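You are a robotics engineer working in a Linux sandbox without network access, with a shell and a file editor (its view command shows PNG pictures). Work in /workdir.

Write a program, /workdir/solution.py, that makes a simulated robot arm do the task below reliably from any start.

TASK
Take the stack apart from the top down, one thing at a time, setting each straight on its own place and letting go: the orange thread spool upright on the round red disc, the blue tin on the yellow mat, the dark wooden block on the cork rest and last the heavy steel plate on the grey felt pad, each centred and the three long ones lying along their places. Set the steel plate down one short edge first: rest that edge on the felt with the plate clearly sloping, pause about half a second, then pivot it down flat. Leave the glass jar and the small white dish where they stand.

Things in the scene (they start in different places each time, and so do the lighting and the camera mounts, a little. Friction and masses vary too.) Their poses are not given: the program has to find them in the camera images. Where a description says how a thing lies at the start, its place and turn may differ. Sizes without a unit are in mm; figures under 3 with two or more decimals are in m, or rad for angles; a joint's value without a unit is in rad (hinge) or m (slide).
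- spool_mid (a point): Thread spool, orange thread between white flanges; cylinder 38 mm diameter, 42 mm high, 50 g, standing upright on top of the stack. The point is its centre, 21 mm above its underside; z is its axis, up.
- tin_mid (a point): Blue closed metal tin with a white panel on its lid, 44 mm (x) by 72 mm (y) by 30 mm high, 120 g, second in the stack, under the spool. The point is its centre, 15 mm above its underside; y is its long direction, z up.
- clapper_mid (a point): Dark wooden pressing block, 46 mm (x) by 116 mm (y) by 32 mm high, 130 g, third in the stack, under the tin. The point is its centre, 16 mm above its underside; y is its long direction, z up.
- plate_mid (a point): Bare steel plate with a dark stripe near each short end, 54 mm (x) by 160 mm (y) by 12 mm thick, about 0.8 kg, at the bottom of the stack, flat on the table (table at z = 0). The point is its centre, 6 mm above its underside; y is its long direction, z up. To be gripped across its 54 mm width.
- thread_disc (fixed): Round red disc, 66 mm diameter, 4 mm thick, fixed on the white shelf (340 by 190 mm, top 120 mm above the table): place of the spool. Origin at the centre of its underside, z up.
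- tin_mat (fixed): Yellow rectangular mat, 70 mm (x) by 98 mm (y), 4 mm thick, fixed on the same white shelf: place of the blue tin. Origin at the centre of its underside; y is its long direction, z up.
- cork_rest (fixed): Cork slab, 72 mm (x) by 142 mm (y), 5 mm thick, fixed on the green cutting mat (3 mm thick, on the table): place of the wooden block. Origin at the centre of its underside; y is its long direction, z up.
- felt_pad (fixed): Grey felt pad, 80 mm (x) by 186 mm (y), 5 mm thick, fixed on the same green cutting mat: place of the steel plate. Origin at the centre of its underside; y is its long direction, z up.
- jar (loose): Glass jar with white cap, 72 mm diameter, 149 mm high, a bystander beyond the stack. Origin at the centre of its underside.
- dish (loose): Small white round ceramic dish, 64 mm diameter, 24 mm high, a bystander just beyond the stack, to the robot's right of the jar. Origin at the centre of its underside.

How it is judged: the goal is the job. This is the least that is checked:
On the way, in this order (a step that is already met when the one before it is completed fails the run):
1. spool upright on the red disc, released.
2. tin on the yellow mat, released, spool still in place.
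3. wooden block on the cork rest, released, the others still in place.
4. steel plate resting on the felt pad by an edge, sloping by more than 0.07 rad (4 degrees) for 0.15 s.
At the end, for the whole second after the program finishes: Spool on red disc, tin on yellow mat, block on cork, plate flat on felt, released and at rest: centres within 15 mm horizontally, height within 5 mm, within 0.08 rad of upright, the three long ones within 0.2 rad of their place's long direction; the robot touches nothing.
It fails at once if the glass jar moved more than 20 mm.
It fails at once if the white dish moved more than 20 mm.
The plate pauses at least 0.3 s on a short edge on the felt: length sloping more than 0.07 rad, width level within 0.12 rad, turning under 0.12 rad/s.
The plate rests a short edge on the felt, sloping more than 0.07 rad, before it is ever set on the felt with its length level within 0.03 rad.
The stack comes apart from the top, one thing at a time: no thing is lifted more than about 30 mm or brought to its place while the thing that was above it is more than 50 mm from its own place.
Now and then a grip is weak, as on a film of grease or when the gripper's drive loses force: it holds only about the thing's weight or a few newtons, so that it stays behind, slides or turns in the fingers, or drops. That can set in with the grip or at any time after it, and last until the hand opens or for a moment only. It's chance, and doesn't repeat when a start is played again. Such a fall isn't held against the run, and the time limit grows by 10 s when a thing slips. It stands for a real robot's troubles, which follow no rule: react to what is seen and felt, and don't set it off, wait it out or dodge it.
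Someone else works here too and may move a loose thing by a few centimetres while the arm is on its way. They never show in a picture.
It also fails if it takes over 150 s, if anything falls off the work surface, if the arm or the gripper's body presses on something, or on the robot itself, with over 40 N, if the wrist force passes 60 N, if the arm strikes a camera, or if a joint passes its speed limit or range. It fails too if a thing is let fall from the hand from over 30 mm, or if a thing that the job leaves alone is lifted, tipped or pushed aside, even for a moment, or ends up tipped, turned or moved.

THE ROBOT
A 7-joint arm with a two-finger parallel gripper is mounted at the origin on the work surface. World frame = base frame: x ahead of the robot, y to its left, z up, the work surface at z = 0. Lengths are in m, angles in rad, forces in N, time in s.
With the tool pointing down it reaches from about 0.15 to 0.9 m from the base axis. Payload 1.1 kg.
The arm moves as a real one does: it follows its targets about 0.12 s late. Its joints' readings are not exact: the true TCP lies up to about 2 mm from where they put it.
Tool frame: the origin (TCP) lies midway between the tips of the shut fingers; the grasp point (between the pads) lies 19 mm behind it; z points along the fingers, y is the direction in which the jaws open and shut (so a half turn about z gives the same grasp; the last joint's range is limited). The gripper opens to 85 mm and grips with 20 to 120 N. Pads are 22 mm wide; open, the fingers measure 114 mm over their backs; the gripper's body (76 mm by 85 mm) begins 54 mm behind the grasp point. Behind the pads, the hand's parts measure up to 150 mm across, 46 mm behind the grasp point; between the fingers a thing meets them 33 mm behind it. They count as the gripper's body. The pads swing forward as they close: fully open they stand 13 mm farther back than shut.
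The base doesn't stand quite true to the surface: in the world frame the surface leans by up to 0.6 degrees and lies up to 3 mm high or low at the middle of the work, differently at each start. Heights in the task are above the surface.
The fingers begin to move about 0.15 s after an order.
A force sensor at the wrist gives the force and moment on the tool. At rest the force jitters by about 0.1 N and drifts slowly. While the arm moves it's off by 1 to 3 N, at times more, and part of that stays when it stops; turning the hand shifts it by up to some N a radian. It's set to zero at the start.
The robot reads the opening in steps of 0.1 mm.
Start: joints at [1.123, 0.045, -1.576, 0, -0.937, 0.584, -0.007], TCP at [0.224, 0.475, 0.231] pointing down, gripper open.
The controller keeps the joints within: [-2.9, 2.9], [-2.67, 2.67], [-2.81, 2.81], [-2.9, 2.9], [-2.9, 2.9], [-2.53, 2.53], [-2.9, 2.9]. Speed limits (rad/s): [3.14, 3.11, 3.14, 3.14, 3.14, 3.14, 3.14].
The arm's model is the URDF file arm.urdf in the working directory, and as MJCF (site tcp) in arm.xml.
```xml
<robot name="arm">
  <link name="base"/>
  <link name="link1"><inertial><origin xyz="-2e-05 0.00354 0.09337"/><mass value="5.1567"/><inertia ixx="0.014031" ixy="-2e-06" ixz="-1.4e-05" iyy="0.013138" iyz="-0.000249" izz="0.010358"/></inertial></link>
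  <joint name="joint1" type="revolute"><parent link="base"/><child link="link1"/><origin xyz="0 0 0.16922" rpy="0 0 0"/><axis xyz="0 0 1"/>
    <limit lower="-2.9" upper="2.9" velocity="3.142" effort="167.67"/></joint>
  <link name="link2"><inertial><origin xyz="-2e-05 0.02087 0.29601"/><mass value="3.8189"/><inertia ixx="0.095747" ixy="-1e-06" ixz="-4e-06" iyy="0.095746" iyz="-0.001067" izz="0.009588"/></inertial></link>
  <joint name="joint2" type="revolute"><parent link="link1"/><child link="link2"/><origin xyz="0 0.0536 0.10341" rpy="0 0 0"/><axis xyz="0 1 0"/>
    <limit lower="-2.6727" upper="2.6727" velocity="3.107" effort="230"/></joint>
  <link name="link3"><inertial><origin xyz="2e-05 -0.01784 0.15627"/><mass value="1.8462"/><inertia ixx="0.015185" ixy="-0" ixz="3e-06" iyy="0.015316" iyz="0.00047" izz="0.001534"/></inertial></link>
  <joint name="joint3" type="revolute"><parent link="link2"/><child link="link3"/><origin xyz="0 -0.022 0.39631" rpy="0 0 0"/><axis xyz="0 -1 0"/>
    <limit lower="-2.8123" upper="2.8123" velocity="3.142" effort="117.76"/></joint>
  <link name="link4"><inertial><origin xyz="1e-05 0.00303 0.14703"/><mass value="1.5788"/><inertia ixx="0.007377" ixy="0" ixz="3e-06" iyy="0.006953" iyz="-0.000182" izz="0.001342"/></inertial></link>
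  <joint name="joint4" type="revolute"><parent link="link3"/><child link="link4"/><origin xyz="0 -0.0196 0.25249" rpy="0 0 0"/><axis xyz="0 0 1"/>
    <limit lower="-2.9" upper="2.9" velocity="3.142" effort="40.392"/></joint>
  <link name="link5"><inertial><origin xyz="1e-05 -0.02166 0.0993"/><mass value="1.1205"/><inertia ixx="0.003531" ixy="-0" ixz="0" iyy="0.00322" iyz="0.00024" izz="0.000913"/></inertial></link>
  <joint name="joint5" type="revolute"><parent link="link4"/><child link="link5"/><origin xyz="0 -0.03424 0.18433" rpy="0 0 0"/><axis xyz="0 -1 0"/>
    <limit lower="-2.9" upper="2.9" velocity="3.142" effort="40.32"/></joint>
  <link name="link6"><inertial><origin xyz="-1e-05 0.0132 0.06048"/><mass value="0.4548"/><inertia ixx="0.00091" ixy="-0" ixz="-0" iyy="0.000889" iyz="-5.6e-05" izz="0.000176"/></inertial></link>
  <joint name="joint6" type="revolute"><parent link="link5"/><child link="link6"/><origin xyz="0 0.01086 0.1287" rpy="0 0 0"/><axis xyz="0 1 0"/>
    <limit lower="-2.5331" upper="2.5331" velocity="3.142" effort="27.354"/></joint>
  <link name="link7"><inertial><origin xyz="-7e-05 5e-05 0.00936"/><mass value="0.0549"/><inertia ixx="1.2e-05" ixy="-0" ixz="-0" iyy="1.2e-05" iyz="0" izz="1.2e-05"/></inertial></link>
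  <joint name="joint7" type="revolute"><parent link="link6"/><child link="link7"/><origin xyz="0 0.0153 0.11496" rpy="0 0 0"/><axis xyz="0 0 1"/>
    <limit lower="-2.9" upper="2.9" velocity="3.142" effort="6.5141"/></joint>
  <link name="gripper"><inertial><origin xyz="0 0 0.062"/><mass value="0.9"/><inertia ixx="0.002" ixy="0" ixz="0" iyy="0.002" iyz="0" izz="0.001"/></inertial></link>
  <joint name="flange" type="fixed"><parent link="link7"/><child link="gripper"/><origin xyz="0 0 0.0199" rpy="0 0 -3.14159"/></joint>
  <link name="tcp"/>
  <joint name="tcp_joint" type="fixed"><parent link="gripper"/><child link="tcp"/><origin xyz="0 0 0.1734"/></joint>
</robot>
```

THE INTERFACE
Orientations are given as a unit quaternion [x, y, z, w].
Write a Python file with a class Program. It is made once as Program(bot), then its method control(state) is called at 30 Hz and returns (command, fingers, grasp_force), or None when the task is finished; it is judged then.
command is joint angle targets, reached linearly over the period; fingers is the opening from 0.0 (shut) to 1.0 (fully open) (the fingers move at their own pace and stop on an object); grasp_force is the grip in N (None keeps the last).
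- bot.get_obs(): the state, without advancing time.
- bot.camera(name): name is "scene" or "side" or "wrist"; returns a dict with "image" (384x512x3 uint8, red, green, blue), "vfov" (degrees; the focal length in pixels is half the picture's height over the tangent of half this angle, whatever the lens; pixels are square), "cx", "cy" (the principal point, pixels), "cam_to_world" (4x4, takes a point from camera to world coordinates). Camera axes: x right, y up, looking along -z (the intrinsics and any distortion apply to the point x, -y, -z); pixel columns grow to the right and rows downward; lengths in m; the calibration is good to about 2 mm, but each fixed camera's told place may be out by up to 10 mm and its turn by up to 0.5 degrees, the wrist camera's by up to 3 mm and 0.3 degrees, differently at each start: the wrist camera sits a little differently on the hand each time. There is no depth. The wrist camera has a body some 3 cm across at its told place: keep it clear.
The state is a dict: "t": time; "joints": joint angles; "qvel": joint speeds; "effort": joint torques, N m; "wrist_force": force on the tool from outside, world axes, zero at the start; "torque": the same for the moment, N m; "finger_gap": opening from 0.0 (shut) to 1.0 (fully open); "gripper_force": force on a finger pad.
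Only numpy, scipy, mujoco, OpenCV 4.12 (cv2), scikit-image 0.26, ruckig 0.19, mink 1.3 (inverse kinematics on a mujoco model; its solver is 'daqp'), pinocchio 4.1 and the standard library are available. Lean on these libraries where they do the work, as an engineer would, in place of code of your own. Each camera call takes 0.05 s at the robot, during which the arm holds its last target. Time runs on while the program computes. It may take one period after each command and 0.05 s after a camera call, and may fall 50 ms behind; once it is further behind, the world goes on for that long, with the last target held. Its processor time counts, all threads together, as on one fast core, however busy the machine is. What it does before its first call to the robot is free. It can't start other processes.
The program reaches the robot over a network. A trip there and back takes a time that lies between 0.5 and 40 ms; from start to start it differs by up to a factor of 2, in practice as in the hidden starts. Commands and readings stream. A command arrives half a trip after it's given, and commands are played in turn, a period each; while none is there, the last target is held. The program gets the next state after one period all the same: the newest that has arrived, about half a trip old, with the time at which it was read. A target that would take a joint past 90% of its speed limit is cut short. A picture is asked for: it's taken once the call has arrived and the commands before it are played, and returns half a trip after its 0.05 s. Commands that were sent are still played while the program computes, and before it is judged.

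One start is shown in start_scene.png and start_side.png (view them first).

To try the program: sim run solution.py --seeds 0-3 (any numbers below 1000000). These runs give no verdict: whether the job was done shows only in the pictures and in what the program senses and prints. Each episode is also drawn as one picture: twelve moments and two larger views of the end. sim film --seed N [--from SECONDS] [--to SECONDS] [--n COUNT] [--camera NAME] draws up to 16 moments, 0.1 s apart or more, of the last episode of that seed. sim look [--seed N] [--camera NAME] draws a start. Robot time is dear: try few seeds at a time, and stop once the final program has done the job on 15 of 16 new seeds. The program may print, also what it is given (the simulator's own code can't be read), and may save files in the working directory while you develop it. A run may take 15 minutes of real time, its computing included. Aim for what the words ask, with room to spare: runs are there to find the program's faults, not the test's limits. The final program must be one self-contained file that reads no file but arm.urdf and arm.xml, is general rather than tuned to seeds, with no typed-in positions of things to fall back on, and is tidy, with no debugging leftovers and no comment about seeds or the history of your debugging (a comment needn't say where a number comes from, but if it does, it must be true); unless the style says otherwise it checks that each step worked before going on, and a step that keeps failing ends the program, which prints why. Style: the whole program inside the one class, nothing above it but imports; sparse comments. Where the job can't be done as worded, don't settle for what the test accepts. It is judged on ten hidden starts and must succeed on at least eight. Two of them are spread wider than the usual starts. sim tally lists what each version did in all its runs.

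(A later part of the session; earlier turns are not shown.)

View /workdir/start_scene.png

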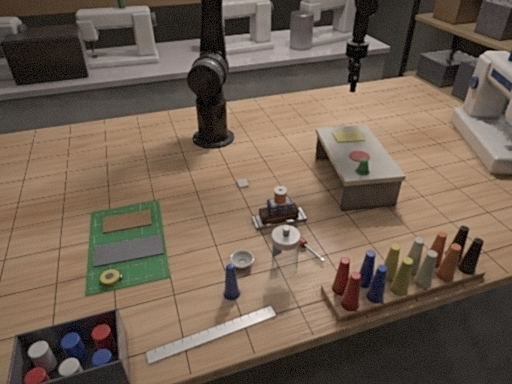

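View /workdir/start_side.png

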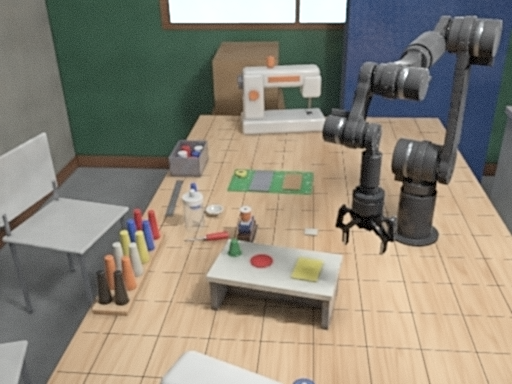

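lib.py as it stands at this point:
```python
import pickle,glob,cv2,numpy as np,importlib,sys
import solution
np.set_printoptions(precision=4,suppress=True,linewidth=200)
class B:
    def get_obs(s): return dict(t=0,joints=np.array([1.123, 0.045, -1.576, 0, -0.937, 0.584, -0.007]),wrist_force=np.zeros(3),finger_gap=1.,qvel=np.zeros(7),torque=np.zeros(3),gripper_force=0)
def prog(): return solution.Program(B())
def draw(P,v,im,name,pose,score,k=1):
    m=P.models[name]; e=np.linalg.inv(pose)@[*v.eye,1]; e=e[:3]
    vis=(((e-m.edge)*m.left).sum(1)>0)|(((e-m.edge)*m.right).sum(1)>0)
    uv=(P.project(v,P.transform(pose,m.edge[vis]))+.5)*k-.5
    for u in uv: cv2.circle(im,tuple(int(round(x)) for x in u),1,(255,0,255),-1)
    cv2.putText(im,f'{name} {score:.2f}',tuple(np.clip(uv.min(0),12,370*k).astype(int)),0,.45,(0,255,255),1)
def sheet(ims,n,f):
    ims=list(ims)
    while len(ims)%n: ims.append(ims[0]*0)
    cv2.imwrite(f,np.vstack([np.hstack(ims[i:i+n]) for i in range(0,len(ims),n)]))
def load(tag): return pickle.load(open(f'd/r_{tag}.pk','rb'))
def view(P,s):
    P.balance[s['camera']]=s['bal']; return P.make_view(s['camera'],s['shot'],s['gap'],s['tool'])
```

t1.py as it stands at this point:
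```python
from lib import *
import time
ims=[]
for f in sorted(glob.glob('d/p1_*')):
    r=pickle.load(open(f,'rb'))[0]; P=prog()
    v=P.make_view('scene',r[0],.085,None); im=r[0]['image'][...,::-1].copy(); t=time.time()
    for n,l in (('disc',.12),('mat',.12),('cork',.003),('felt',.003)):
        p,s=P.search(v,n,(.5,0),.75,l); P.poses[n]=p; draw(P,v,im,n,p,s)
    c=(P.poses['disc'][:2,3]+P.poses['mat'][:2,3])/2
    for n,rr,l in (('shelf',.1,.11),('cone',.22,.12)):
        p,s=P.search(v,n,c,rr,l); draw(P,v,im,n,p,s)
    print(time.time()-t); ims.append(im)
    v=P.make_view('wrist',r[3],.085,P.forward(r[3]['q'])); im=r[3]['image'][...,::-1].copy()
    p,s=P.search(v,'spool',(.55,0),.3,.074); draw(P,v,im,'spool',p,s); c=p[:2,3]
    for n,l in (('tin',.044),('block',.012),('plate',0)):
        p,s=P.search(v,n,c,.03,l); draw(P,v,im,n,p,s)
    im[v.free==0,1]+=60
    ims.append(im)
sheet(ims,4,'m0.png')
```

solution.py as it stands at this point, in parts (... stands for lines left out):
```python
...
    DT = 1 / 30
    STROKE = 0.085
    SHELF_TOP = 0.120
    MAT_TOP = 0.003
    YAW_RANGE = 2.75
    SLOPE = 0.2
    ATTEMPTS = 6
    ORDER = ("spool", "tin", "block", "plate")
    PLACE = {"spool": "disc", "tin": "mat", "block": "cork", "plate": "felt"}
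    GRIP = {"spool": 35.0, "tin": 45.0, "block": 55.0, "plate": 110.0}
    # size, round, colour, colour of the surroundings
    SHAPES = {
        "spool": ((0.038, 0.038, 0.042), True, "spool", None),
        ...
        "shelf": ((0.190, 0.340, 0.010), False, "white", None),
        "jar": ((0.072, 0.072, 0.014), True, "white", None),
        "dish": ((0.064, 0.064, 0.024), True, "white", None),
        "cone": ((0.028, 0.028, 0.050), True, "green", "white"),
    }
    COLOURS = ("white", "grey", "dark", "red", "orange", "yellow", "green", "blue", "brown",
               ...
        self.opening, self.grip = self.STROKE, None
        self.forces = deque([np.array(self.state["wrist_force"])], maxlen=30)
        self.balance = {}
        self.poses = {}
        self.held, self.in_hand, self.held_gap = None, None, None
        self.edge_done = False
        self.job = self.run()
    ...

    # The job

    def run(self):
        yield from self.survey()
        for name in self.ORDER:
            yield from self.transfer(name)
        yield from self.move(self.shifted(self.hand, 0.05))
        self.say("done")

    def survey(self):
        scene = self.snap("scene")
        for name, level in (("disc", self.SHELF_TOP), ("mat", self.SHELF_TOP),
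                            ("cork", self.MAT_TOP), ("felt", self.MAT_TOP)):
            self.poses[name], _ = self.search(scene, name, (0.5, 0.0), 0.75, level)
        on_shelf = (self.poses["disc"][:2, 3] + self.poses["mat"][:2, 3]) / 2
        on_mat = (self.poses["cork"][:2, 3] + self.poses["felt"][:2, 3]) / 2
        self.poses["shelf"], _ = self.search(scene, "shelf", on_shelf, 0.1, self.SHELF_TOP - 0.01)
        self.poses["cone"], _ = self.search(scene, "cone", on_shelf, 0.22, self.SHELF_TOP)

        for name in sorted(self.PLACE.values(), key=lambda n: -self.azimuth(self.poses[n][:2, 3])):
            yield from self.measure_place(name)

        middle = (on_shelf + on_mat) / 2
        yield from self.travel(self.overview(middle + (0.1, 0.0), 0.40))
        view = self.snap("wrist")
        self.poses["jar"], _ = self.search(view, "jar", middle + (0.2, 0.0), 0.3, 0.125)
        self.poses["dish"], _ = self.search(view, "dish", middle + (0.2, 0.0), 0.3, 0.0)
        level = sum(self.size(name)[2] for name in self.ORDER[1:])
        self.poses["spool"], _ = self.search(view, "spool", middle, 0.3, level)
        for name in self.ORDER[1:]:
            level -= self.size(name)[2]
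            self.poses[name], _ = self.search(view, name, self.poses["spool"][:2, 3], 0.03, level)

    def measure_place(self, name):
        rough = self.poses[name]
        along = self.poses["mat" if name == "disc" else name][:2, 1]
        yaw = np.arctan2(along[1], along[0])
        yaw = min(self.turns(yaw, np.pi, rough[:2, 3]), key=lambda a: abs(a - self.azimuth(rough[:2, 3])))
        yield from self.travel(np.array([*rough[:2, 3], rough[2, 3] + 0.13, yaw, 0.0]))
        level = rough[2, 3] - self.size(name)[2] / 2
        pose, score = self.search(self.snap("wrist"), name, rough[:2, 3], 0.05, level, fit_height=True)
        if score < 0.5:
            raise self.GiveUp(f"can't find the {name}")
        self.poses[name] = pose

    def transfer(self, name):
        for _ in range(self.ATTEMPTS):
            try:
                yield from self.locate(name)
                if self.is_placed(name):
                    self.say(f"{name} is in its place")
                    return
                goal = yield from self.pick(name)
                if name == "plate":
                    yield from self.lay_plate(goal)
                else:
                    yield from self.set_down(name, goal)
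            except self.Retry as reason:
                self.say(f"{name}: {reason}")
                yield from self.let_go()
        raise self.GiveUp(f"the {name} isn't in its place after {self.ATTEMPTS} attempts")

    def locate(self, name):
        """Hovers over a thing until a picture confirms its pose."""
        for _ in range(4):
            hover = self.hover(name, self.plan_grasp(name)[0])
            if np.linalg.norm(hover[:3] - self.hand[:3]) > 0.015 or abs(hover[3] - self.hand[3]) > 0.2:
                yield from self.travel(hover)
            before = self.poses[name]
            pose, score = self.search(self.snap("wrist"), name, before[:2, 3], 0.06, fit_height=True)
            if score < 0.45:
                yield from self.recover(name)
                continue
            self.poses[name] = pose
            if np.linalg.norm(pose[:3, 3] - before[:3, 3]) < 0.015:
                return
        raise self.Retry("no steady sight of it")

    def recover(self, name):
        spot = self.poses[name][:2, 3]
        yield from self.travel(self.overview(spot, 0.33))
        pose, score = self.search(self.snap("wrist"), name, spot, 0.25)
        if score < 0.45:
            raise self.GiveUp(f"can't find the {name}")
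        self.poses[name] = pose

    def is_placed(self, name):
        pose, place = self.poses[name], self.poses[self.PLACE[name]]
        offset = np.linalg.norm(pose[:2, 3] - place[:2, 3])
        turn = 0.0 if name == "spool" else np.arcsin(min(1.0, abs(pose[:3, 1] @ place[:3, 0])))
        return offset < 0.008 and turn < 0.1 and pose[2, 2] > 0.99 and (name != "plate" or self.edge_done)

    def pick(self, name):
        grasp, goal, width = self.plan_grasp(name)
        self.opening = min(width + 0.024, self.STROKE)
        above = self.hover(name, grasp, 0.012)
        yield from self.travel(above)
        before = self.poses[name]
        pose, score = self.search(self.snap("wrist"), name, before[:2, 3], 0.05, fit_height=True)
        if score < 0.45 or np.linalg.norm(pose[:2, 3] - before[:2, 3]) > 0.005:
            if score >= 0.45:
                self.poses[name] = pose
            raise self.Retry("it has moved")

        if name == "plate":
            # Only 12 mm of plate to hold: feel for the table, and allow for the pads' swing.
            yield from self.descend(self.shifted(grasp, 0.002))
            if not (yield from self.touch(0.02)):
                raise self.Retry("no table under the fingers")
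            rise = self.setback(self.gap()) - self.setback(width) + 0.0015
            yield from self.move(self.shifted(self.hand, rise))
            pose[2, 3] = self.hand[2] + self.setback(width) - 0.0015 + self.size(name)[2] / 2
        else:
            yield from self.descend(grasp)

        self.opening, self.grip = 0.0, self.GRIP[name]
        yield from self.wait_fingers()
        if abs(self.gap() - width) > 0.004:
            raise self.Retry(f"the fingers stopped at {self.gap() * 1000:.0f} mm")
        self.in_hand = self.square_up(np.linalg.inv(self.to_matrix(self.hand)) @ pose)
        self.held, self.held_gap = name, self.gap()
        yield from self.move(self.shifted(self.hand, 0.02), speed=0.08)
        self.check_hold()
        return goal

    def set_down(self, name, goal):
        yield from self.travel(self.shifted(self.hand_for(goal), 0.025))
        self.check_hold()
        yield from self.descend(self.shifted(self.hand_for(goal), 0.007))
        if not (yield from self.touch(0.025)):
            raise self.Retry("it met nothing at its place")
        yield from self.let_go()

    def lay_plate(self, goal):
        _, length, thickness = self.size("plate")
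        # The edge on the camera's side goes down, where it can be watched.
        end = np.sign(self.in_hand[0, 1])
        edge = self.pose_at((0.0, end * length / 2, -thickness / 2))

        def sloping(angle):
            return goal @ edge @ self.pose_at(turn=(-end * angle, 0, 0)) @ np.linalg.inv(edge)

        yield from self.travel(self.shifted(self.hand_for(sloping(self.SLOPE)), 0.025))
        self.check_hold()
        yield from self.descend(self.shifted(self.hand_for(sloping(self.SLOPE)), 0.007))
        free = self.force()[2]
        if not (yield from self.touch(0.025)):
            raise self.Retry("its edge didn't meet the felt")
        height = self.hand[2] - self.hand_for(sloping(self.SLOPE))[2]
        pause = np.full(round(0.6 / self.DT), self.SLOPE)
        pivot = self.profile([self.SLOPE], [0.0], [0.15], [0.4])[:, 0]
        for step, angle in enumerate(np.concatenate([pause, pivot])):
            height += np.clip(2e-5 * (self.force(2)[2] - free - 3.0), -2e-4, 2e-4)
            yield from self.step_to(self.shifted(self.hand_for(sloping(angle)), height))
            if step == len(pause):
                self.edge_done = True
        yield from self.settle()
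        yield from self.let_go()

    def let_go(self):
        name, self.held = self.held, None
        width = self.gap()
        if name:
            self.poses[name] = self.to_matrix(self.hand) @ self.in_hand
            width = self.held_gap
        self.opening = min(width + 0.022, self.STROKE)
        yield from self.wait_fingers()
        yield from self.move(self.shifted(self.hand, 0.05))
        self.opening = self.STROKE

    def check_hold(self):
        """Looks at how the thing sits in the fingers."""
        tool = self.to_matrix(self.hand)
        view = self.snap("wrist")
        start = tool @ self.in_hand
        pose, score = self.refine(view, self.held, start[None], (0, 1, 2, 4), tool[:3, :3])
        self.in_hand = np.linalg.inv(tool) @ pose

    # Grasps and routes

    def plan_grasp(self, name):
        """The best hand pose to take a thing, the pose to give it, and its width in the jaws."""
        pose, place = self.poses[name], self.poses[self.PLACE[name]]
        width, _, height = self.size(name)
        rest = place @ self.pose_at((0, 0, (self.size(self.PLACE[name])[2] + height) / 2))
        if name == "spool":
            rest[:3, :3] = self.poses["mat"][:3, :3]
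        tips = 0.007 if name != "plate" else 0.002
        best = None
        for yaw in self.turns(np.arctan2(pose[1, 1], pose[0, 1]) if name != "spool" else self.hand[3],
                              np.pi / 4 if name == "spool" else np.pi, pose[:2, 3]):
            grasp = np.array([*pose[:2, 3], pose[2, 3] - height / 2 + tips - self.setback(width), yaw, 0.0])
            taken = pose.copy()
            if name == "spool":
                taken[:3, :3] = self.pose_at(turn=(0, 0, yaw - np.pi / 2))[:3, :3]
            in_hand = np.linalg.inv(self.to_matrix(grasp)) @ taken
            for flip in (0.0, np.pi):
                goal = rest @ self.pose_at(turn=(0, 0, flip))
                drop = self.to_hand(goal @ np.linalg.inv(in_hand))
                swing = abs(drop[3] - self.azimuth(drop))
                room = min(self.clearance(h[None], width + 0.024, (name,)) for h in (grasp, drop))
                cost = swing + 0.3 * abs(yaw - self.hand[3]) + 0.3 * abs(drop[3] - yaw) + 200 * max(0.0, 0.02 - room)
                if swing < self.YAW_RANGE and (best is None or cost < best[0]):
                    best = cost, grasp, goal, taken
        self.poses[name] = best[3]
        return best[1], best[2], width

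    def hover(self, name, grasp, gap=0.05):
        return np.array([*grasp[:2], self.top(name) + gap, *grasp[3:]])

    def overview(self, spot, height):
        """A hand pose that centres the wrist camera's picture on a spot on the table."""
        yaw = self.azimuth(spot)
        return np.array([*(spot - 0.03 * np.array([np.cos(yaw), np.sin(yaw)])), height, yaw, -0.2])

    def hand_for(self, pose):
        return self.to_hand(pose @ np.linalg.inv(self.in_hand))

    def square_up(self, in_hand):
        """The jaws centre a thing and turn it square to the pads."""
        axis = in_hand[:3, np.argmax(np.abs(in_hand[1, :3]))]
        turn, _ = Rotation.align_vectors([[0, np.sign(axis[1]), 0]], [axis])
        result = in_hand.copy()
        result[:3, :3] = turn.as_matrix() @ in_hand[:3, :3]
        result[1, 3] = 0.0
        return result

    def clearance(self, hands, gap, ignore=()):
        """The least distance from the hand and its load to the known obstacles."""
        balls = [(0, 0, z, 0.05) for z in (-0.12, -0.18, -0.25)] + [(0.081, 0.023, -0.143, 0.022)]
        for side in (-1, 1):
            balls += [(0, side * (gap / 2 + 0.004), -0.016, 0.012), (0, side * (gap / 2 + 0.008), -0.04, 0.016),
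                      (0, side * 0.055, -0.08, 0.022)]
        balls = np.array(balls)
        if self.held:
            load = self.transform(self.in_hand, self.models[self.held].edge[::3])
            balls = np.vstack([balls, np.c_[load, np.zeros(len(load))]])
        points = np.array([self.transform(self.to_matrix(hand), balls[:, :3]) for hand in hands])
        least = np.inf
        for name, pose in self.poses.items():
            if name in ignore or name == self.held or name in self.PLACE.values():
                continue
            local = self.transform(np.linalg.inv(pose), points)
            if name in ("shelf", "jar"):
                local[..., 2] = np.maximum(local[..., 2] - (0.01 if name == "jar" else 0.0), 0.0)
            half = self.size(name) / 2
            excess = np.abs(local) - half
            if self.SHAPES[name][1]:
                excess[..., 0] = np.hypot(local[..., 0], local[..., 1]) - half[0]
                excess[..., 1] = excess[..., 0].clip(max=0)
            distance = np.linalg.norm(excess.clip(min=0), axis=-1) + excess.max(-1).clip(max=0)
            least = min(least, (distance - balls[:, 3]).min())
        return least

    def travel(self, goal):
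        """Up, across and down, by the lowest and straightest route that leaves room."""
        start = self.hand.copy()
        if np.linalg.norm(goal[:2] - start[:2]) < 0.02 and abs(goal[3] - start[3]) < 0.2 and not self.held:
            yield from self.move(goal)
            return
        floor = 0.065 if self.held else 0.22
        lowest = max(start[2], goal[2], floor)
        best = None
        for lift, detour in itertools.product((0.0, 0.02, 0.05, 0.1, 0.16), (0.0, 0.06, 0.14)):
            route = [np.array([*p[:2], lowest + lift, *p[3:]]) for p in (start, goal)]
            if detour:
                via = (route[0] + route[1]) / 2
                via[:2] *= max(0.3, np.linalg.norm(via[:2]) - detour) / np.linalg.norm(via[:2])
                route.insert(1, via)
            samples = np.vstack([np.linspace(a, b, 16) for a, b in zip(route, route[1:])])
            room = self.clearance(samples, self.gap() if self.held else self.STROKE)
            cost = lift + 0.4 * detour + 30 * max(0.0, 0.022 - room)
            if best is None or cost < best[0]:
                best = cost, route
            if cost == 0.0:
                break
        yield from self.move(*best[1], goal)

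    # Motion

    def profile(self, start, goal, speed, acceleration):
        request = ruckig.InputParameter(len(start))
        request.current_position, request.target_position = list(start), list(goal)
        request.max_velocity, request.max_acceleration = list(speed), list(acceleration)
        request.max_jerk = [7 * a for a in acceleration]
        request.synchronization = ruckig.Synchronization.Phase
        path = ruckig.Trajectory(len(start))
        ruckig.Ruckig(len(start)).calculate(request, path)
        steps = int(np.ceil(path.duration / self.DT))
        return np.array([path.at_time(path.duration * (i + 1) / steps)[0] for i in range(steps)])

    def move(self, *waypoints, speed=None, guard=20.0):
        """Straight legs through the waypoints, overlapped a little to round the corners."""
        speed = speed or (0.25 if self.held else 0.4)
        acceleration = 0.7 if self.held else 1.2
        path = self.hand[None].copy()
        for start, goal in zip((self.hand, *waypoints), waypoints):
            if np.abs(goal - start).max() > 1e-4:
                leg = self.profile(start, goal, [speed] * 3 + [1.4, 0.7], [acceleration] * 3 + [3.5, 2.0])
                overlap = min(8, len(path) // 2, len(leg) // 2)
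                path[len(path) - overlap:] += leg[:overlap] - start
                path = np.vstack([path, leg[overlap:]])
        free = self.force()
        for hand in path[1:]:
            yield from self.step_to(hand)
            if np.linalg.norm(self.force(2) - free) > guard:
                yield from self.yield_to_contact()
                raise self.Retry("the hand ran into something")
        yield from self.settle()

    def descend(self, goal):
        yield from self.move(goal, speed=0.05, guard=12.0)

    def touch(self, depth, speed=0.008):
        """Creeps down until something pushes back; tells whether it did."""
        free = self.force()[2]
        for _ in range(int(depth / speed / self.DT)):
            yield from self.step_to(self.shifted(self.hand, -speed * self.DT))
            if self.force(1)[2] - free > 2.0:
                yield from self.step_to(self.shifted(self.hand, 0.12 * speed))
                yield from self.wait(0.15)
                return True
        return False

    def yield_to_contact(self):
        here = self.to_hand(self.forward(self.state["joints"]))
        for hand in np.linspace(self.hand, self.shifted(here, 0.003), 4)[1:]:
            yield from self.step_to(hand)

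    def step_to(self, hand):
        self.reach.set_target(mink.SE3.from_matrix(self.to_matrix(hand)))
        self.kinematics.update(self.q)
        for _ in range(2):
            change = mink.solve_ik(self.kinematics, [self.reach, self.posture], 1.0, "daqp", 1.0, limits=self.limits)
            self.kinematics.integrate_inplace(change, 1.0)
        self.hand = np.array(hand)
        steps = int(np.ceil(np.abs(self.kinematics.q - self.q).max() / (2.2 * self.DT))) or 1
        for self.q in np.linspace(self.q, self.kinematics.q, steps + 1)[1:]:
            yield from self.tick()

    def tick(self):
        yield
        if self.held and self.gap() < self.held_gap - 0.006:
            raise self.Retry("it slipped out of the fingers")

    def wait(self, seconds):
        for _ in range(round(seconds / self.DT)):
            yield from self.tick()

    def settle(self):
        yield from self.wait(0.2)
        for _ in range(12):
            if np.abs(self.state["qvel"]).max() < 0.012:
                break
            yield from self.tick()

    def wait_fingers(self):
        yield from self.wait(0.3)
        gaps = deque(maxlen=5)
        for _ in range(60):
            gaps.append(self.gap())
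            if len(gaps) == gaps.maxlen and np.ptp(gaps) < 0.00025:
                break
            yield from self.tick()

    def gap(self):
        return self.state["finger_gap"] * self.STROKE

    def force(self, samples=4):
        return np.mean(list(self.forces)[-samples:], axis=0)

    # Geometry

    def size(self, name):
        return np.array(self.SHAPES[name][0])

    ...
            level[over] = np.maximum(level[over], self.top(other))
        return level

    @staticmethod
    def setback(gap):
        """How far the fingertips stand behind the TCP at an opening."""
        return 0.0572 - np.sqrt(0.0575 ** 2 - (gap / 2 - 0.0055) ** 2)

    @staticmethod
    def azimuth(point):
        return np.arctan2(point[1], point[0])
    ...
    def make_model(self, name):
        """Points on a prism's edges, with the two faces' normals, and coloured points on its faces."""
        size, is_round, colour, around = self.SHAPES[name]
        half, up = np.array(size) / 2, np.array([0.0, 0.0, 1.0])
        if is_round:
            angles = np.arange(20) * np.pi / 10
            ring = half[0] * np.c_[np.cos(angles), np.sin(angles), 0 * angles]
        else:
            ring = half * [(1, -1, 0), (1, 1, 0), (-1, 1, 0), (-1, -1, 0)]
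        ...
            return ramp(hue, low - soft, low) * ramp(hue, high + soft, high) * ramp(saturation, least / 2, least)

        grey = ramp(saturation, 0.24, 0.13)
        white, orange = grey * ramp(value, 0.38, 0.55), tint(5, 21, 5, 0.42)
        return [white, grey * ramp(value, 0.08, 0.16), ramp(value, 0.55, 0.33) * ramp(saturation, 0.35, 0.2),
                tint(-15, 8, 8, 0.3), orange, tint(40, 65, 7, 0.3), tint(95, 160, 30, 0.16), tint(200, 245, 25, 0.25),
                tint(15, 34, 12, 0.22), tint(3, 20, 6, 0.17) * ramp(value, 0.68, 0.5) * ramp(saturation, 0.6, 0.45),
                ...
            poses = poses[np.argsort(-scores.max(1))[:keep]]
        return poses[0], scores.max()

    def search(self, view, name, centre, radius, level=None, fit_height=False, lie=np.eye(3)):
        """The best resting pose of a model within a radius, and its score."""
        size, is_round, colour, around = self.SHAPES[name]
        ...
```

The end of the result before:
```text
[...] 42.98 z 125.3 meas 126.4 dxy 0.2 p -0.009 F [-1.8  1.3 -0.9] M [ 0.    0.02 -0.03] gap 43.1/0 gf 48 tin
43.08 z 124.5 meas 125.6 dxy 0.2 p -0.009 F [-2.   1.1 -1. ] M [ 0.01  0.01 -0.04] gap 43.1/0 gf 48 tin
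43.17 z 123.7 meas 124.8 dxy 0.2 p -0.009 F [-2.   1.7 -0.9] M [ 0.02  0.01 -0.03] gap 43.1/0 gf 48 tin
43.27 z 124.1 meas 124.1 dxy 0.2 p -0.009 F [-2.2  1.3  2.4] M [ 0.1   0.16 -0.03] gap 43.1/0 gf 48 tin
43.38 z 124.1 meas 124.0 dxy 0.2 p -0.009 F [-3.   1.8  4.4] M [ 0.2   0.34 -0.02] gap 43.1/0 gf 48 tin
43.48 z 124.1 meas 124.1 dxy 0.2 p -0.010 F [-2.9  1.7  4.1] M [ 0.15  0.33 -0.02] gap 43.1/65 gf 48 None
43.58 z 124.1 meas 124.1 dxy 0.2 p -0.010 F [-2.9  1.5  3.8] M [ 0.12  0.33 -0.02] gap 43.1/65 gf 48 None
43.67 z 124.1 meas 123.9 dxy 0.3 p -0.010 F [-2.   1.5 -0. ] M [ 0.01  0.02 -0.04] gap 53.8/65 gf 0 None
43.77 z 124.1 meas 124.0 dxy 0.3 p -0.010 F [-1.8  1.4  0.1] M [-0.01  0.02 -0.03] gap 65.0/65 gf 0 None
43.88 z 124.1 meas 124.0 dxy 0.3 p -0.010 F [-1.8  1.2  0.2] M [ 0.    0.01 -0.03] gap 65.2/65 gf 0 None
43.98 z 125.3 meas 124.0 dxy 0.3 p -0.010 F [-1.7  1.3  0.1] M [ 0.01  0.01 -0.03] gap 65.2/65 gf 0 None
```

```bash
cd /workdir; python - <<'E'
s=open('solution.py').read()
a=s.index("    # The job"); b=s.index("    def square_up")
s=s[:a]+'''    # The job

    def run(self):
        yield from self.survey()
        for name in self.ORDER:
            yield from self.transfer(name)
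            if name == "tin":
                yield from self.review("spool", "tin")
        yield from self.review("block", "plate")
        yield from self.review("spool", "tin")
        self.say("done")

    def survey(self):
        scene = self.snap("scene")
        for name, level in self.PLACE_LEVEL.items():
            self.poses[name], _ = self.search(scene, name, (0.5, 0.0), 0.75, level)
        on_shelf, on_mat = self.between("disc", "mat"), self.between("cork", "felt")
        self.poses["shelf"], _ = self.search(scene, "shelf", on_shelf, 0.1, self.SHELF_TOP - self.size("shelf")[2])
        self.poses["cone"], _ = self.search(scene, "cone", on_shelf, 0.22, self.SHELF_TOP)

        for name in sorted(self.PLACE_LEVEL, key=lambda n: -self.azimuth(self.spot(n))):
            yield from self.measure_place(name)
        for name in ("shelf", "cone"):
            self.poses[name][:2, 3] += self.between("disc", "mat") - on_shelf
            self.poses[name][2, 3] += self.surface(self.spot(name))

        middle = (self.between("disc", "mat") + self.between("cork", "felt")) / 2
        level = sum(self.size(name)[2] for name in self.ORDER[1:]) + self.surface(middle)
        for offset in ((0.08, 0.0), *self.SWEEP):
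            yield from self.travel(self.overview(middle + offset, 0.36))
            view = self.snap("wrist")
            self.poses["spool"], score = self.search(view, "spool", middle + offset, 0.25, level)
            if score > self.SURE:
                break
        else:
            raise self.GiveUp("can't find the stack")
        for name in self.ORDER[1:]:
            level -= self.size(name)[2]
            self.poses[name], _ = self.search(view, name, self.spot("spool"), 0.03, level)

        beyond = self.spot("spool") + (0.2, 0.0)
        yield from self.travel(self.overview(beyond, 0.36))
        view = self.snap("wrist")
        for name, level in (("jar", 0.125), ("dish", 0.0)):
            pose, score = self.search(view, name, beyond, 0.25, level)
            if score > self.SEEN:
                self.poses[name] = pose

    def measure_place(self, name):
        spot, level = self.spot(name), self.PLACE_LEVEL[name]
        # Seen with the hand turned as it will be for placing, the camera's offset cancels.
        along = self.poses["mat" if name == "disc" else name][:2, 1]
        yaw = min(self.turns(self.azimuth(along), np.pi, spot), key=lambda a: abs(a - self.azimuth(spot)))
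        yield from self.travel(np.array([*spot, level + 0.13, yaw, 0.0]))
        view = self.snap("wrist")
        pose, score = self.search(view, name, spot, 0.07, level)
        if score < self.SEEN:
            raise self.GiveUp(f"can't find the {name}")
        self.poses[name], _ = self.refine(view, name, pose[None], (0, 1, 2, 5))
        self.heights.append((*self.spot(name), self.poses[name][2, 3] - pose[2, 3]))

    def transfer(self, name):
        for attempt in itertools.count():
            try:
                yield from self.locate(name)
                if self.is_placed(name):
                    self.say(f"the {name} is in its place")
                    return
                if attempt >= self.ATTEMPTS:
                    break
                goal = yield from self.pick(name)
                if name == "plate":
                    yield from self.lay_plate(goal)
                else:
                    yield from self.set_down(goal)
            except self.Retry as reason:
                self.say(f"{name}: {reason}")
                yield from self.free_hand()
                if attempt >= self.ATTEMPTS:
                    break
        raise self.GiveUp(f"the {name} isn't in its place after {self.ATTEMPTS} attempts")

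    def review(self, *names):
        """Looks at things already placed and puts back any that have been moved."""
        for _ in range(3):
            middle = self.between(*names)
            yaw = min(self.turns(self.hand[3], np.pi, middle), key=lambda a: abs(a - self.azimuth(middle)))
            yield from self.travel(np.array([*middle, self.top(names[0]) + 0.15, yaw, 0.0]))
            view = self.snap("wrist")
            moved = [name for name in names if not (self.sight(view, name) and self.is_placed(name, 0.010))]
            if not moved:
                return
            for name in moved:
                yield from self.transfer(name)

    def is_placed(self, name, tolerance=0.007):
        pose, place = self.poses[name], self.PLACE[name]
        centred = np.linalg.norm(self.spot(name) - self.spot(place)) < tolerance
        aligned = name == "spool" or abs(pose[:3, 1] @ self.poses[place][:3, 0]) < 0.1
        resting = pose[2, 2] > 0.99 and abs(self.bottom(name) - self.top(place)) < 0.012
        return centred and aligned and resting and (name != "plate" or self.edge_done)

    # Finding a thing

    def sight(self, view, name):
        """Updates a thing's pose if the picture shows it near where it was."""
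        before = self.poses[name]
        lie = self.resting(before[:3, :3])
        pose, score = self.search(view, name, self.spot(name), 0.06, self.bottom(name), lie)
        # Apparent size gives the height only roughly, so it overrules the known level only if far off.
        lifted, better = self.refine(view, name, pose[None], (0, 1, 2, 5))
        if abs(lifted[2, 3] - pose[2, 3]) > 0.009 and better > score + 0.05:
            pose, score = lifted, better
        if score > self.SEEN:
            self.poses[name] = pose
        return score > self.SEEN

    def locate(self, name):
        """Hovers over a thing until a picture confirms its pose."""
        for _ in range(5):
            if name in self.lost:
                yield from self.find_again(name)
            before = self.spot(name)
            if np.linalg.norm(before - self.hand[:2]) > 0.02 or self.hand[2] > self.top(name) + 0.08:
                yaw = self.plan_grasp(name).grasp[3]
                yield from self.travel(np.array([*before, self.top(name) + 0.055, yaw, 0.0]))
            if not self.sight(self.snap("wrist"), name):
                self.lost.add(name)
            elif np.linalg.norm(self.spot(name) - before) < 0.02:
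                return
        raise self.Retry("no steady sight of it")

    def find_again(self, name):
        """Searches around a thing's last place, for every way that it may lie."""
        last = self.spot(name)
        best = 0.0, None
        for offset in ((0.0, 0.0), *self.SWEEP):
            yield from self.travel(self.overview(last + offset, 0.30))
            view = self.snap("wrist")
            for other in self.ORDER[self.ORDER.index(name) + 1:]:
                pose, score = self.search(view, other, self.spot(other), 0.05, self.bottom(other))
                if score > self.SURE:
                    self.poses[other] = pose
            for turn in self.LIES[name]:
                pose, score = self.search(view, name, last + offset, 0.25, None, self.pose_at(turn=turn)[:3, :3])
                if score > best[0]:
                    best = score, pose
            if best[0] > self.SURE:
                break
        if best[0] < self.SEEN:
            raise self.GiveUp(f"can't find the {name}")
        self.poses[name] = best[1]
        self.lost.discard(name)

    # Handling

    def pick(self, name):
        for _ in range(4):
            plan = self.plan_grasp(name)
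            self.opening = min(plan.width + 0.024, self.STROKE)
            before = self.spot(name)
            yield from self.travel(self.backed(plan.grasp, self.top(name) + 0.014))
            if not self.sight(self.snap("wrist"), name):
                self.lost.add(name)
                raise self.Retry("it's no longer there")
            if np.linalg.norm(self.spot(name) - before) < 0.004:
                break
            self.say(f"the {name} has moved")
        else:
            raise self.Retry("it keeps moving")

        if name == "plate":
            # Only 12 mm of plate to hold: feel for the table, and allow for the pads' swing.
            swing = self.setback(self.opening) - self.setback(plan.width)
            miss = yield from self.lower(self.shifted(plan.grasp, -swing - self.TIP_ROOM[name]))
            if miss > 0.009:
                raise self.Retry("the fingers met something above the table")
            yield from self.move(self.shifted(plan.grasp, miss))
            plan.pose[2, 3] += miss
        else:
            yield from self.move(plan.grasp, speed=0.035, guard=8.0)

        self.opening, self.grip = 0.0, self.GRIP[name]
        yield from self.wait_fingers()
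        if not -0.006 < self.gap() - plan.width < 0.003:
            raise self.Retry(f"the fingers stopped at {self.gap() * 1000:.0f} mm")
        if self.state["gripper_force"] < 0.4 * self.grip:
            raise self.Retry("the grip is weak")
        self.in_hand = self.square_up(np.linalg.inv(self.to_matrix(self.hand)) @ plan.pose)
        self.held, self.held_gap = name, self.gap()
        yield from self.move(self.shifted(self.hand, 0.018), speed=0.08)
        slide, turn = self.check_hold()
        if slide > 0.009 or turn > 0.25:
            raise self.Retry("it doesn't sit right in the fingers")
        return plan.goal

    def set_down(self, goal):
        yield from self.travel(self.shifted(self.hand_for(goal), 0.025))
        yield from self.correct_hold(goal)
        yield from self.lower(self.hand_for(goal))
        yield from self.let_go()

    def lay_plate(self, goal):
        _, length, thickness = self.size("plate")
        # The edge on the camera's side goes down, where it can be watched.
        end = np.sign(self.in_hand[0, 1])
        edge = self.pose_at((0.0, end * length / 2, -thickness / 2))

        def sloping(angle):
            return goal @ edge @ self.pose_at(turn=(-end * angle, 0, 0)) @ np.linalg.inv(edge)

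        yield from self.travel(self.shifted(self.hand_for(sloping(self.SLOPE)), 0.025))
        yield from self.correct_hold(sloping(self.SLOPE))
        hanging = self.force()[2]
        miss = yield from self.lower(self.hand_for(sloping(self.SLOPE)))
        yield from self.wait(0.3)
        _, turn = self.check_hold()
        steady = self.force()[2] - hanging > 0.5 and turn < 0.06
        slope = self.SLOPE
        if turn:
            slope = max(0.0, np.arcsin(-end * (self.to_matrix(self.hand) @ self.in_hand)[2, 1]))
            miss = self.hand[2] - self.hand_for(sloping(slope))[2]
        self.edge_done = self.edge_done or steady

        # While it pivots, the edge is kept pressed on the felt with part of the plate's weight.
        for (angle,) in self.profile([slope], [0.0], [0.15], [0.3]):
            miss += np.clip(2e-5 * (self.force(2)[2] - hanging - 3.5), -2e-4, 2e-4)
            yield from self.step_to(self.shifted(self.hand_for(sloping(angle)), miss))
        yield from self.settle()
        yield from self.let_go()

    def check_hold(self):
        """Looks at how the thing sits in the fingers; returns how far it has slid and turned."""
        tool, view, before = self.to_matrix(self.hand), self.snap("wrist"), self.in_hand
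        pose, score = self.refine(view, self.held, (tool @ before)[None], (0, 1), tool[:3, :3])
        centre = self.pose_at(before[:3, 3])
        starts = np.array([tool @ self.pose_at((x, 0, z), (0, 0, 0)) @ centre @ self.pose_at(turn=(0, a, 0))
                           @ np.linalg.inv(centre) @ np.linalg.inv(tool) @ pose
                           for x in (-0.02, -0.007, 0.0, 0.007, 0.02) for z in (-0.006, 0.0, 0.006, 0.012, 0.02)
                           for a in np.arange(-0.9, 0.91, 0.1)])
        starts = starts[np.argsort(-self.score(view, self.held, starts, 4.0))[:12]]
        slid, slid_score = self.refine(view, self.held, pose[None], (0, 1, 2), tool[:3, :3])
        moved, moved_score = self.refine(view, self.held, starts, (0, 1, 2, 4), tool[:3, :3])
        turn = Rotation.from_matrix(moved[:3, :3].T @ pose[:3, :3]).magnitude()
        if max(slid_score, moved_score) < self.HELD:
            raise self.Retry("it isn't seen in the fingers")
        far = np.linalg.norm(moved[:3, 3] - pose[:3, 3]) > 0.006
        if (turn > (0.04 if self.held == "plate" else 0.15) or far) and moved_score > score + 0.04:
            pose = moved
        else:
            turn = 0.0
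        self.in_hand = np.linalg.inv(tool) @ pose
        return np.linalg.norm((self.in_hand - before)[::2, 3]), turn

    def correct_hold(self, goal):
        self.check_hold()
        hand = self.shifted(self.hand_for(goal), 0.02)
        if abs(hand[4]) > 1.0:
            raise self.Retry("it has turned too far in the fingers")
        if np.linalg.norm(hand[:2] - self.hand[:2]) > 0.003 or abs(hand[4] - self.hand[4]) > 0.03:
            yield from self.move(hand, speed=0.08)

    def let_go(self):
        name, self.held = self.held, None
        if name:
            self.poses[name] = self.to_matrix(self.hand) @ self.in_hand
            self.poses[name][2, 3] += self.support(name, self.spot(name)[None])[0] - self.bottom(name)
        self.opening = min(self.gap() + 0.022, self.STROKE) if self.gap() > 0.02 else self.STROKE
        yield from self.wait_fingers()
        yield from self.move(self.backed(self.hand, self.top(name) + 0.055 if name else self.hand[2] + 0.05), guard=np.inf)
        self.opening = self.STROKE

    def free_hand(self):
        """After a mishap: whatever is still in the fingers is set down before they open."""
        name, self.held = self.held, None
        yield from self.wait(0.5)
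        if name:
            self.poses[name] = self.to_matrix(self.hand) @ self.in_hand
            drop = self.bottom(name) - self.support(name, self.spot(name)[None])[0]
            self.lost.add(name)
            if self.gap() > 0.006:
                try:
                    yield from self.lower(self.shifted(self.hand, min(0.0, -drop)))
                except self.Retry as reason:
                    self.say(f"{name}: {reason}")
        yield from self.let_go()

    # Grasps and routes

    def plan_grasp(self, name):
        """Chooses the hand's pose on a thing and the pose to set it down in.

        A thing that has tipped over is taken with the hand pitched one way and set down with
        it pitched the other, which turns it by a quarter turn.
        """
        pose, size, place = self.poses[name], self.size(name), self.PLACE[name]
        vertical, upright = np.argmax(np.abs(pose[2, :3])), pose[2, 2] > 0.7
        jaw = 0 if vertical != 0 else 1 if size[1] < self.STROKE - 0.01 else 2
        two_turns = not upright and (vertical == 2 or jaw == 2)
        lies = [(a, 0, 0) for a in ((np.pi / 2, -np.pi / 2) if two_turns else (0.0,))]
        heading = self.poses["mat" if name == "spool" else place][:3, :3]
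        goals = []
        for lie, yaw in itertools.product(lies, np.arange(4) * np.pi / 2):
            if yaw % np.pi == 0 or two_turns or (name == "spool" and not upright):
                goal = self.pose_at((*self.spot(place), self.top(place) + size[1 if two_turns else 2] / 2))
                goal[:3, :3] = heading @ (self.pose_at(turn=(0, 0, yaw)) @ self.pose_at(turn=lie))[:3, :3]
                goals.append(goal)

        plans = []
        spins = np.arange(6) * np.pi / 6 if name == "spool" and upright else (0.0,)
        for spin, pitch in itertools.product(spins, (0.0, -0.35, 0.35) if upright else (-np.pi / 4, np.pi / 4)):
            taken = pose @ self.pose_at(turn=(0, 0, spin))
            for yaw in self.turns(self.azimuth(taken[:2, jaw]) + np.pi / 2, np.pi, self.spot(name)):
                grasp = self.grasp_on(name, taken, yaw, pitch, size[jaw], upright)
                for goal in goals:
                    drop = self.to_hand(goal @ np.linalg.inv(taken) @ self.to_matrix(grasp))
                    swing = abs(drop[3] - self.azimuth(drop))
                    if abs(drop[4]) < 0.85 and swing < self.YAW_RANGE:
                        cost = swing + 0.3 * abs(yaw - self.hand[3]) + 0.4 * abs(drop[3] - yaw) + 8 * abs(pitch)
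                        plans.append(SimpleNamespace(cost=cost, pose=taken, grasp=grasp, drop=drop, goal=goal,
                                                     width=size[jaw]))
        ignore = self.ORDER[self.ORDER.index(name):] if upright else (name,)
        for plan in plans:
            room = min(self.clearance([plan.grasp], plan.width + 0.024, ignore),
                       self.clearance([plan.drop], plan.width + 0.024, (name, "shelf")))
            plan.cost += 400 * max(0.0, 0.018 - room)
            plan.room = room
        for plan in sorted(plans, key=lambda p: p.cost):
            if plan.room > -0.004 and self.can_reach(plan.grasp, plan.drop):
                return plan
        raise self.GiveUp(f"there's no room to take the {name}")

    def grasp_on(self, name, pose, yaw, pitch, width, upright):
        hand = np.array([*pose[:3, 3], yaw, pitch])
        forward = self.to_matrix(hand)[:3, 2]
        if upright:
            tips = self.TIP_ROOM[name] + 0.011 * abs(np.sin(pitch))
            reach = (self.size(name)[2] / 2 - tips) / np.cos(pitch)
        else:
            reach = 0.003
            # A long thing is taken nearer its end, to keep it off the palm.
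            excess = np.abs(forward @ pose[:3, :3]) @ self.size(name) / 2 - 0.04
            hand[:3] -= max(0.0, excess) * pose[:3, 1] / (forward @ pose[:3, 1]) if excess > 0 else 0.0
        hand[:3] += (reach + self.setback(width)) * forward
        return hand

    def can_reach(self, *hands):
        q, start = self.q, self.hand
        for goal in hands:
            for hand in np.linspace(start, goal, 13)[1:]:
                q = self.inverse(hand, q)
            if np.abs(self.forward(q) - self.to_matrix(goal)).max() > 0.003 or (np.abs(q) > self.EASY_RANGE).any():
                return False
            start = goal
        return True

    def backed(self, hand, height):
        """The hand drawn back along its fingers to a height."""
        forward = self.to_matrix(hand)[:3, 2]
        return hand + (*forward * (height - hand[2]) / forward[2], 0, 0)

    def overview(self, spot, height):
        """A hand pose that centres the wrist camera's picture near a spot on the table."""
        yaw = self.azimuth(spot)
        radius = np.clip(np.linalg.norm(spot) - 0.03, 0.3, 0.7)
        pitch = -0.2 - np.clip((np.linalg.norm(spot) - 0.03 - radius) / height, -0.2, 0.3)
        return np.array([radius * np.cos(yaw), radius * np.sin(yaw), height, yaw, pitch])

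    def hand_for(self, pose):
        return self.to_hand(pose @ np.linalg.inv(self.in_hand))

'''+s[b:]

a=s.index("    def descend"); b=s.index("    def yield_to_contact")
s=s[:a]+'''    def lower(self, goal):
        """Descends until something pushes back; returns how far above the goal that was."""
        free, start, speed = self.force()[2], self.hand.copy(), 0.0
        aim = goal + (0, 0, 0.008, 0, 0)
        recent = deque([free] * 12, maxlen=12)
        while self.hand[2] > goal[2] - 0.03:
            height = self.hand[2] - goal[2]
            speed = min(speed + 0.008, np.clip(3 * (height - 0.006), 0.008, 0.06))
            z = self.hand[2] - speed * self.DT
            hand = start + (aim - start) * np.clip((start[2] - z) / max(start[2] - aim[2], 0.004), 0, 1)
            yield from self.step_to(np.array([*hand[:2], z, *hand[3:]]))
            push = self.force(1)[2] - min(np.median(recent), free + 1.0)
            recent.append(self.force(1)[2])
            if push > 2.2 + 40 * speed:
                yield from self.step_to(self.shifted(self.hand, 0.12 * speed))
                yield from self.wait(0.2)
                if self.force(2)[2] - free > 0.8:
                    return self.hand[2] - goal[2]
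                speed = 0.0
        raise self.Retry("nothing met it on the way down")

'''+s[b:]
a=s.index("    def step_to"); b=s.index("    def tick")
s=s[:a]+'''    def step_to(self, hand):
        target = self.inverse(hand, self.q)
        self.hand = np.array(hand)
        steps = max(1, int(np.ceil(np.abs(target - self.q).max() / (2.2 * self.DT))))
        for q in np.linspace(self.q, target, steps + 1)[1:]:
            self.q = q
            yield from self.tick()

'''+s[b:]
a=s.index("    def top("); b=s.index("    @staticmethod\n    def setback")
s=s[:a]+'''    def spot(self, name):
        return self.poses[name][:2, 3].copy()

    def between(self, first, second):
        return (self.spot(first) + self.spot(second)) / 2

    def top(self, name):
        pose = self.poses[name]
        if self.SHAPES[name][1] and abs(pose[2, 2]) < 0.7:
            return pose[2, 3] + self.size(name)[0] / 2
        return pose[2, 3] + np.abs(pose[2, :3]) @ self.size(name) / 2

    def bottom(self, name):
        return 2 * self.poses[name][2, 3] - self.top(name)

    def surface(self, spots):
        """The table's height, from a plane through the measured places that is drawn towards level."""
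        samples = np.array(self.heights)
        middle = samples[:, :2].mean(0)
        offsets = samples[:, :2] - middle
        slope = np.linalg.solve(offsets.T @ offsets + 0.03 * np.eye(2), offsets.T @ samples[:, 2])
        return samples[:, 2].mean() + (spots - middle) @ slope

    def support(self, name, spots):
        """The height of whatever a thing would stand on at each of the spots."""
        level = self.surface(spots)
        for other in ("shelf", *self.PLACE_LEVEL, *self.ORDER[self.ORDER.index(name) + 1:]):
            local = (spots - self.spot(other)) @ self.poses[other][:2, :2]
            over = (np.abs(local) < self.size(other)[:2] / 2).all(1)
            level[over] = np.maximum(level[over], self.top(other))
        return level

    @staticmethod
    def resting(rotation):
        """The nearest orientation that has a face flat on the ground."""
        axis = rotation[:, np.argmax(np.abs(rotation[2]))]
        turn, _ = Rotation.align_vectors([[0, 0, np.sign(axis[2])]], [axis])
        return turn.as_matrix() @ rotation

'''+s[b:]
s=s.replace('''    # Vision
''','''    def inverse(self, hand, joints):
        self.reach.set_target(mink.SE3.from_matrix(self.to_matrix(hand)))
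        self.kinematics.update(joints)
        for _ in range(2):
            change = mink.solve_ik(self.kinematics, [self.reach, self.posture], 1.0, "daqp", 1.0, limits=self.limits)
            self.kinematics.integrate_inplace(change, 1.0)
        return self.kinematics.q.copy()

    # Vision
''')
a=s.index("    def search(")
s=s[:a]+'''    def search(self, view, name, centre, radius, level, lie=np.eye(3)):
        """The best pose of a model lying on a level (None: on whatever is there) within a radius, and its score."""
        size, is_round, colour, around = self.SHAPES[name]
        step = min(size[:2]) / 7
        axis = np.arange(-radius, radius + step, step)
        grid = np.stack(np.meshgrid(axis, axis), -1)
        spots = grid.reshape(-1, 2) + centre
        levels = self.support(name, spots) if level is None else np.full(len(spots), level)
        upright = abs(lie[2, 2]) > 0.7
        height = size[0] if is_round and not upright else np.abs(lie[2]) @ size

        # Only spots of roughly the right colour are tried.
        pixels = self.project(view, np.c_[spots, levels + height]).reshape(grid.shape)
        promise = cv2.blur(self.sample(view.colours[self.COLOURS.index(colour)], pixels), (7, 7))
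        if around:
            promise *= cv2.blur(self.sample(view.colours[self.COLOURS.index(around)], pixels), (17, 17))
        promise = (promise * (np.linalg.norm(grid, axis=-1) <= radius)).ravel()
        yaws = np.zeros(1) if is_round and upright else np.arange(0, np.pi if upright else 2 * np.pi, np.pi / 16)
        budget = 4000 if radius < 0.1 else 20000
        chosen = np.argsort(-promise)[:min(budget // len(yaws), max(20, np.count_nonzero(promise > 0.05)))]
        poses = np.tile(np.eye(4), (len(chosen), len(yaws), 1, 1))
        poses[..., :3, :3] = Rotation.from_rotvec(np.outer(yaws, (0, 0, 1))).as_matrix() @ lie
        poses[..., :3, 3] = np.c_[spots, levels + height / 2][chosen, None]
        poses = poses.reshape(-1, 4, 4)
        pixel = np.linalg.norm(view.eye - poses[0, :3, 3]) / view.focal
        scores = self.score(view, name, poses, float(np.clip(round(0.5 * step / pixel), 1, 6)), stride=3)

        starts = []
        for _ in range(4):
            leaders = np.argsort(-scores)[:4]
            starts += list(leaders)
            scores[np.linalg.norm(poses[:, :2, 3] - poses[leaders[0], :2, 3], axis=1) < 3 * step] = 0.0
        return self.refine(view, name, poses[starts], (0, 1) if is_round and upright else (0, 1, 5))
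'''
s=s.replace('''    MAT_TOP = 0.003
''','')
s=s.replace('''    GRIP = {''','''    PLACE_LEVEL = {"disc": SHELF_TOP, "mat": SHELF_TOP, "cork": 0.003, "felt": 0.003}
    TIP_ROOM = {"spool": 0.010, "tin": 0.010, "block": 0.010, "plate": 0.002}
    GRIP = {''')
s=s.replace('''    ATTEMPTS = 6
''','''    ATTEMPTS = 6
    EASY_RANGE = np.array([2.8, 2.0, 2.5, 2.0, 2.0, 2.0, 2.83])
    HELD, SEEN, SURE = 0.3, 0.5, 0.62  # scores of a model fit
    SWEEP = ((-0.15, 0.0), (0.0, 0.25), (0.2, 0.0), (0.0, -0.25))
''')
s=s.replace('''    # size, round,''','''    # The ways a thing can lie, as rotation vectors
    LIES = {
        "spool": ((0, 0, 0), (np.pi / 2, 0, 0)),
        "tin": ((0, 0, 0), (np.pi / 2, 0, 0), (0, np.pi / 2, 0), (np.pi, 0, 0)),
        "block": ((0, 0, 0), (np.pi / 2, 0, 0), (0, np.pi / 2, 0)),
        "plate": ((0, 0, 0),),
    }
    # size, round,''')
s=s.replace("((0.028, 0.028, 0.050), True","((0.036, 0.036, 0.055), True")
s=s.replace("        self.poses = {}\n","        self.poses, self.heights, self.lost = {}, [], set()\n")
s=s.replace("grey * ramp(value, 0.38, 0.55)","grey * ramp(value, 0.28, 0.45)").replace("ramp(value, 0.55, 0.33)","ramp(value, 0.5, 0.3)")
s=s.replace('''        half, up = np.array(size) / 2, np.array([0.0, 0.0, 1.0])
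''','''        half, up = np.array(size) / 2, np.array([0.0, 0.0, 1.0])
        if name in ("tin", "block"):
            half -= 0.0005  # their edges are rounded
''')
open('solution.py','w').write(s)
E
cat > t2.py <<'E'
from lib import *
import time
for tag in sys.argv[1:]:
    r=load(tag); P=prog()
    for f in r['fits']:
        if f['name'] not in P.ORDER: continue
        s=r['shots'][f['i']]; v=view(P,s)
        if f['kind']=='search':
            p,sc=P.refine(v,f['name'],f['pose'][None],(0,1,2,5)); print(s['t'].__round__(1),f['name'],'%.2f %.2f'%(f['score'],sc),(p[:3,3]*1e3).round(1))
        else:
            P.hand=P.to_hand(s['tool']); P.held=f['name']; P.in_hand=np.linalg.inv(s['tool'])@f['a'][0][0]; P.snap=lambda c:v
            t=time.time(); o=P.check_hold(); print('   hold',f['name'],o,(P.in_hand[:3,3]*1e3).round(1),time.time()-t)
E
python t2.py 13149 23899; python t1.py
```

```text
11.1 spool 0.79 0.80 [521.9 -62.5  96.1]
11.1 tin 0.64 0.66 [527.  -55.3  56.3]
11.1 block 0.49 0.49 [529.9 -58.3  30.9]
11.1 plate 0.68 0.68 [529.9 -53.1  11.7]
13.5 spool 0.76 0.77 [523.1 -64.3  98.4]
14.3 spool 0.65 0.77 [523.4 -64.2  98.4]
   hold spool (np.float64(0.000786113533135735), 0.0) [ -1.7   2.5 -13.7] 0.09012055397033691
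   hold spool (np.float64(0.009638492254414837), 0.02066298173801416) [  2.6  -0.2 -22.6] 0.0954747200012207
25.0 spool 0.71 0.69 [534.3 331.4 150.6]
27.3 tin 0.88 0.89 [526.6 -59.1  56.2]
28.1 tin 0.88 0.89 [526.6 -59.2  56.7]
32.1 tin 0.88 0.88 [526.  -59.6  57.3]
32.9 tin 0.88 0.89 [525.4 -59.9  56.7]
   hold tin (np.float64(0.0006373256204152966), 0.0) [  0.2  -0.7 -10.6] 0.05864214897155762
   hold tin (np.float64(0.006667432104537515), 0.03548965667084436) [-1.6 -2.4 -5.1] 0.060190677642822266
40.9 tin 0.78 0.89 [656.3 291.7 171. ]
43.1 block 0.30 0.30 [531.9 -58.7  30.7]
45.5 block 0.28 0.30 [705.9 108.   15.3]
11.0 spool 0.76 0.75 [492.5 -41.5  98.8]
11.0 tin 0.49 0.53 [489.5 -44.6  55.9]
11.0 block 0.48 0.52 [493.8 -45.   25.4]
11.0 plate 0.68 0.68 [494.5 -44.4  12. ]
13.9 spool 0.74 0.75 [494.4 -44.5  96.5]
14.7 spool 0.73 0.75 [494.4 -44.2  96. ]
   hold spool (np.float64(0.00058298272048872), 0.0) [  0.4  -2.2 -15.1] 0.09467363357543945
   hold spool (np.float64(0.0008691507356174966), 0.0) [ -2.3  -2.8 -14. ] 0.08236813545227051
27.5 spool 0.43 0.56 [ 555.3 -434.7  148.4]
29.2 spool 0.80 0.81 [ 554.4 -433.   142. ]
30.8 spool 0.60 0.64 [ 554.6 -433.6  145.9]
33.1 tin 0.72 0.75 [490.  -41.5  53.6]
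34.0 tin 0.71 0.74 [490.4 -41.5  54.1]
   hold tin (np.float64(0.00032158865883558096), 0.0) [-0.4 -3.3 -9.2] 0.061150312423706055
   hold tin (np.float64(0.0017880714355796856), 0.0) [ 1.1 -3.4 -8.6] 0.06088972091674805
45.4 tin 0.77 0.81 [ 418.1 -465.1  132.6]
48.0 block 0.82 0.81 [493.8 -45.   25.5]
48.8 block 0.78 0.76 [492.7 -44.5  25.3]
   hold block (np.float64(0.00047129288978342565), 0.0) [ -0.1  -1.7 -12.9] 0.0652930736541748
   hold block (np.float64(0.01492123352051849), 0.32907932480324104) [-6.6 -3.2  4.4] 0.0628058910369873
60.7 block 0.74 0.74 [537.  445.9  14.7]
63.9 plate 0.83 0.81 [493.7 -48.8   5.4]
64.7 plate 0.81 0.78 [493.5 -49.4   1. ]
   hold plate (np.float64(0.0006067225896025374), 0.0) [ 0.6 -1.4 -8.4] 0.05920529365539551
   hold plate (np.float64(0.0001656874267562669), 0.0) [ 0.3 -2.8 -5.6] 0.058287858963012695
79.9 plate 0.63 0.62 [409.4 454.5  15.3]
0.26145434379577637
0.22026705741882324
0.232818603515625
0.2370929718017578
0.2456071376800537
0.21825957298278809
```

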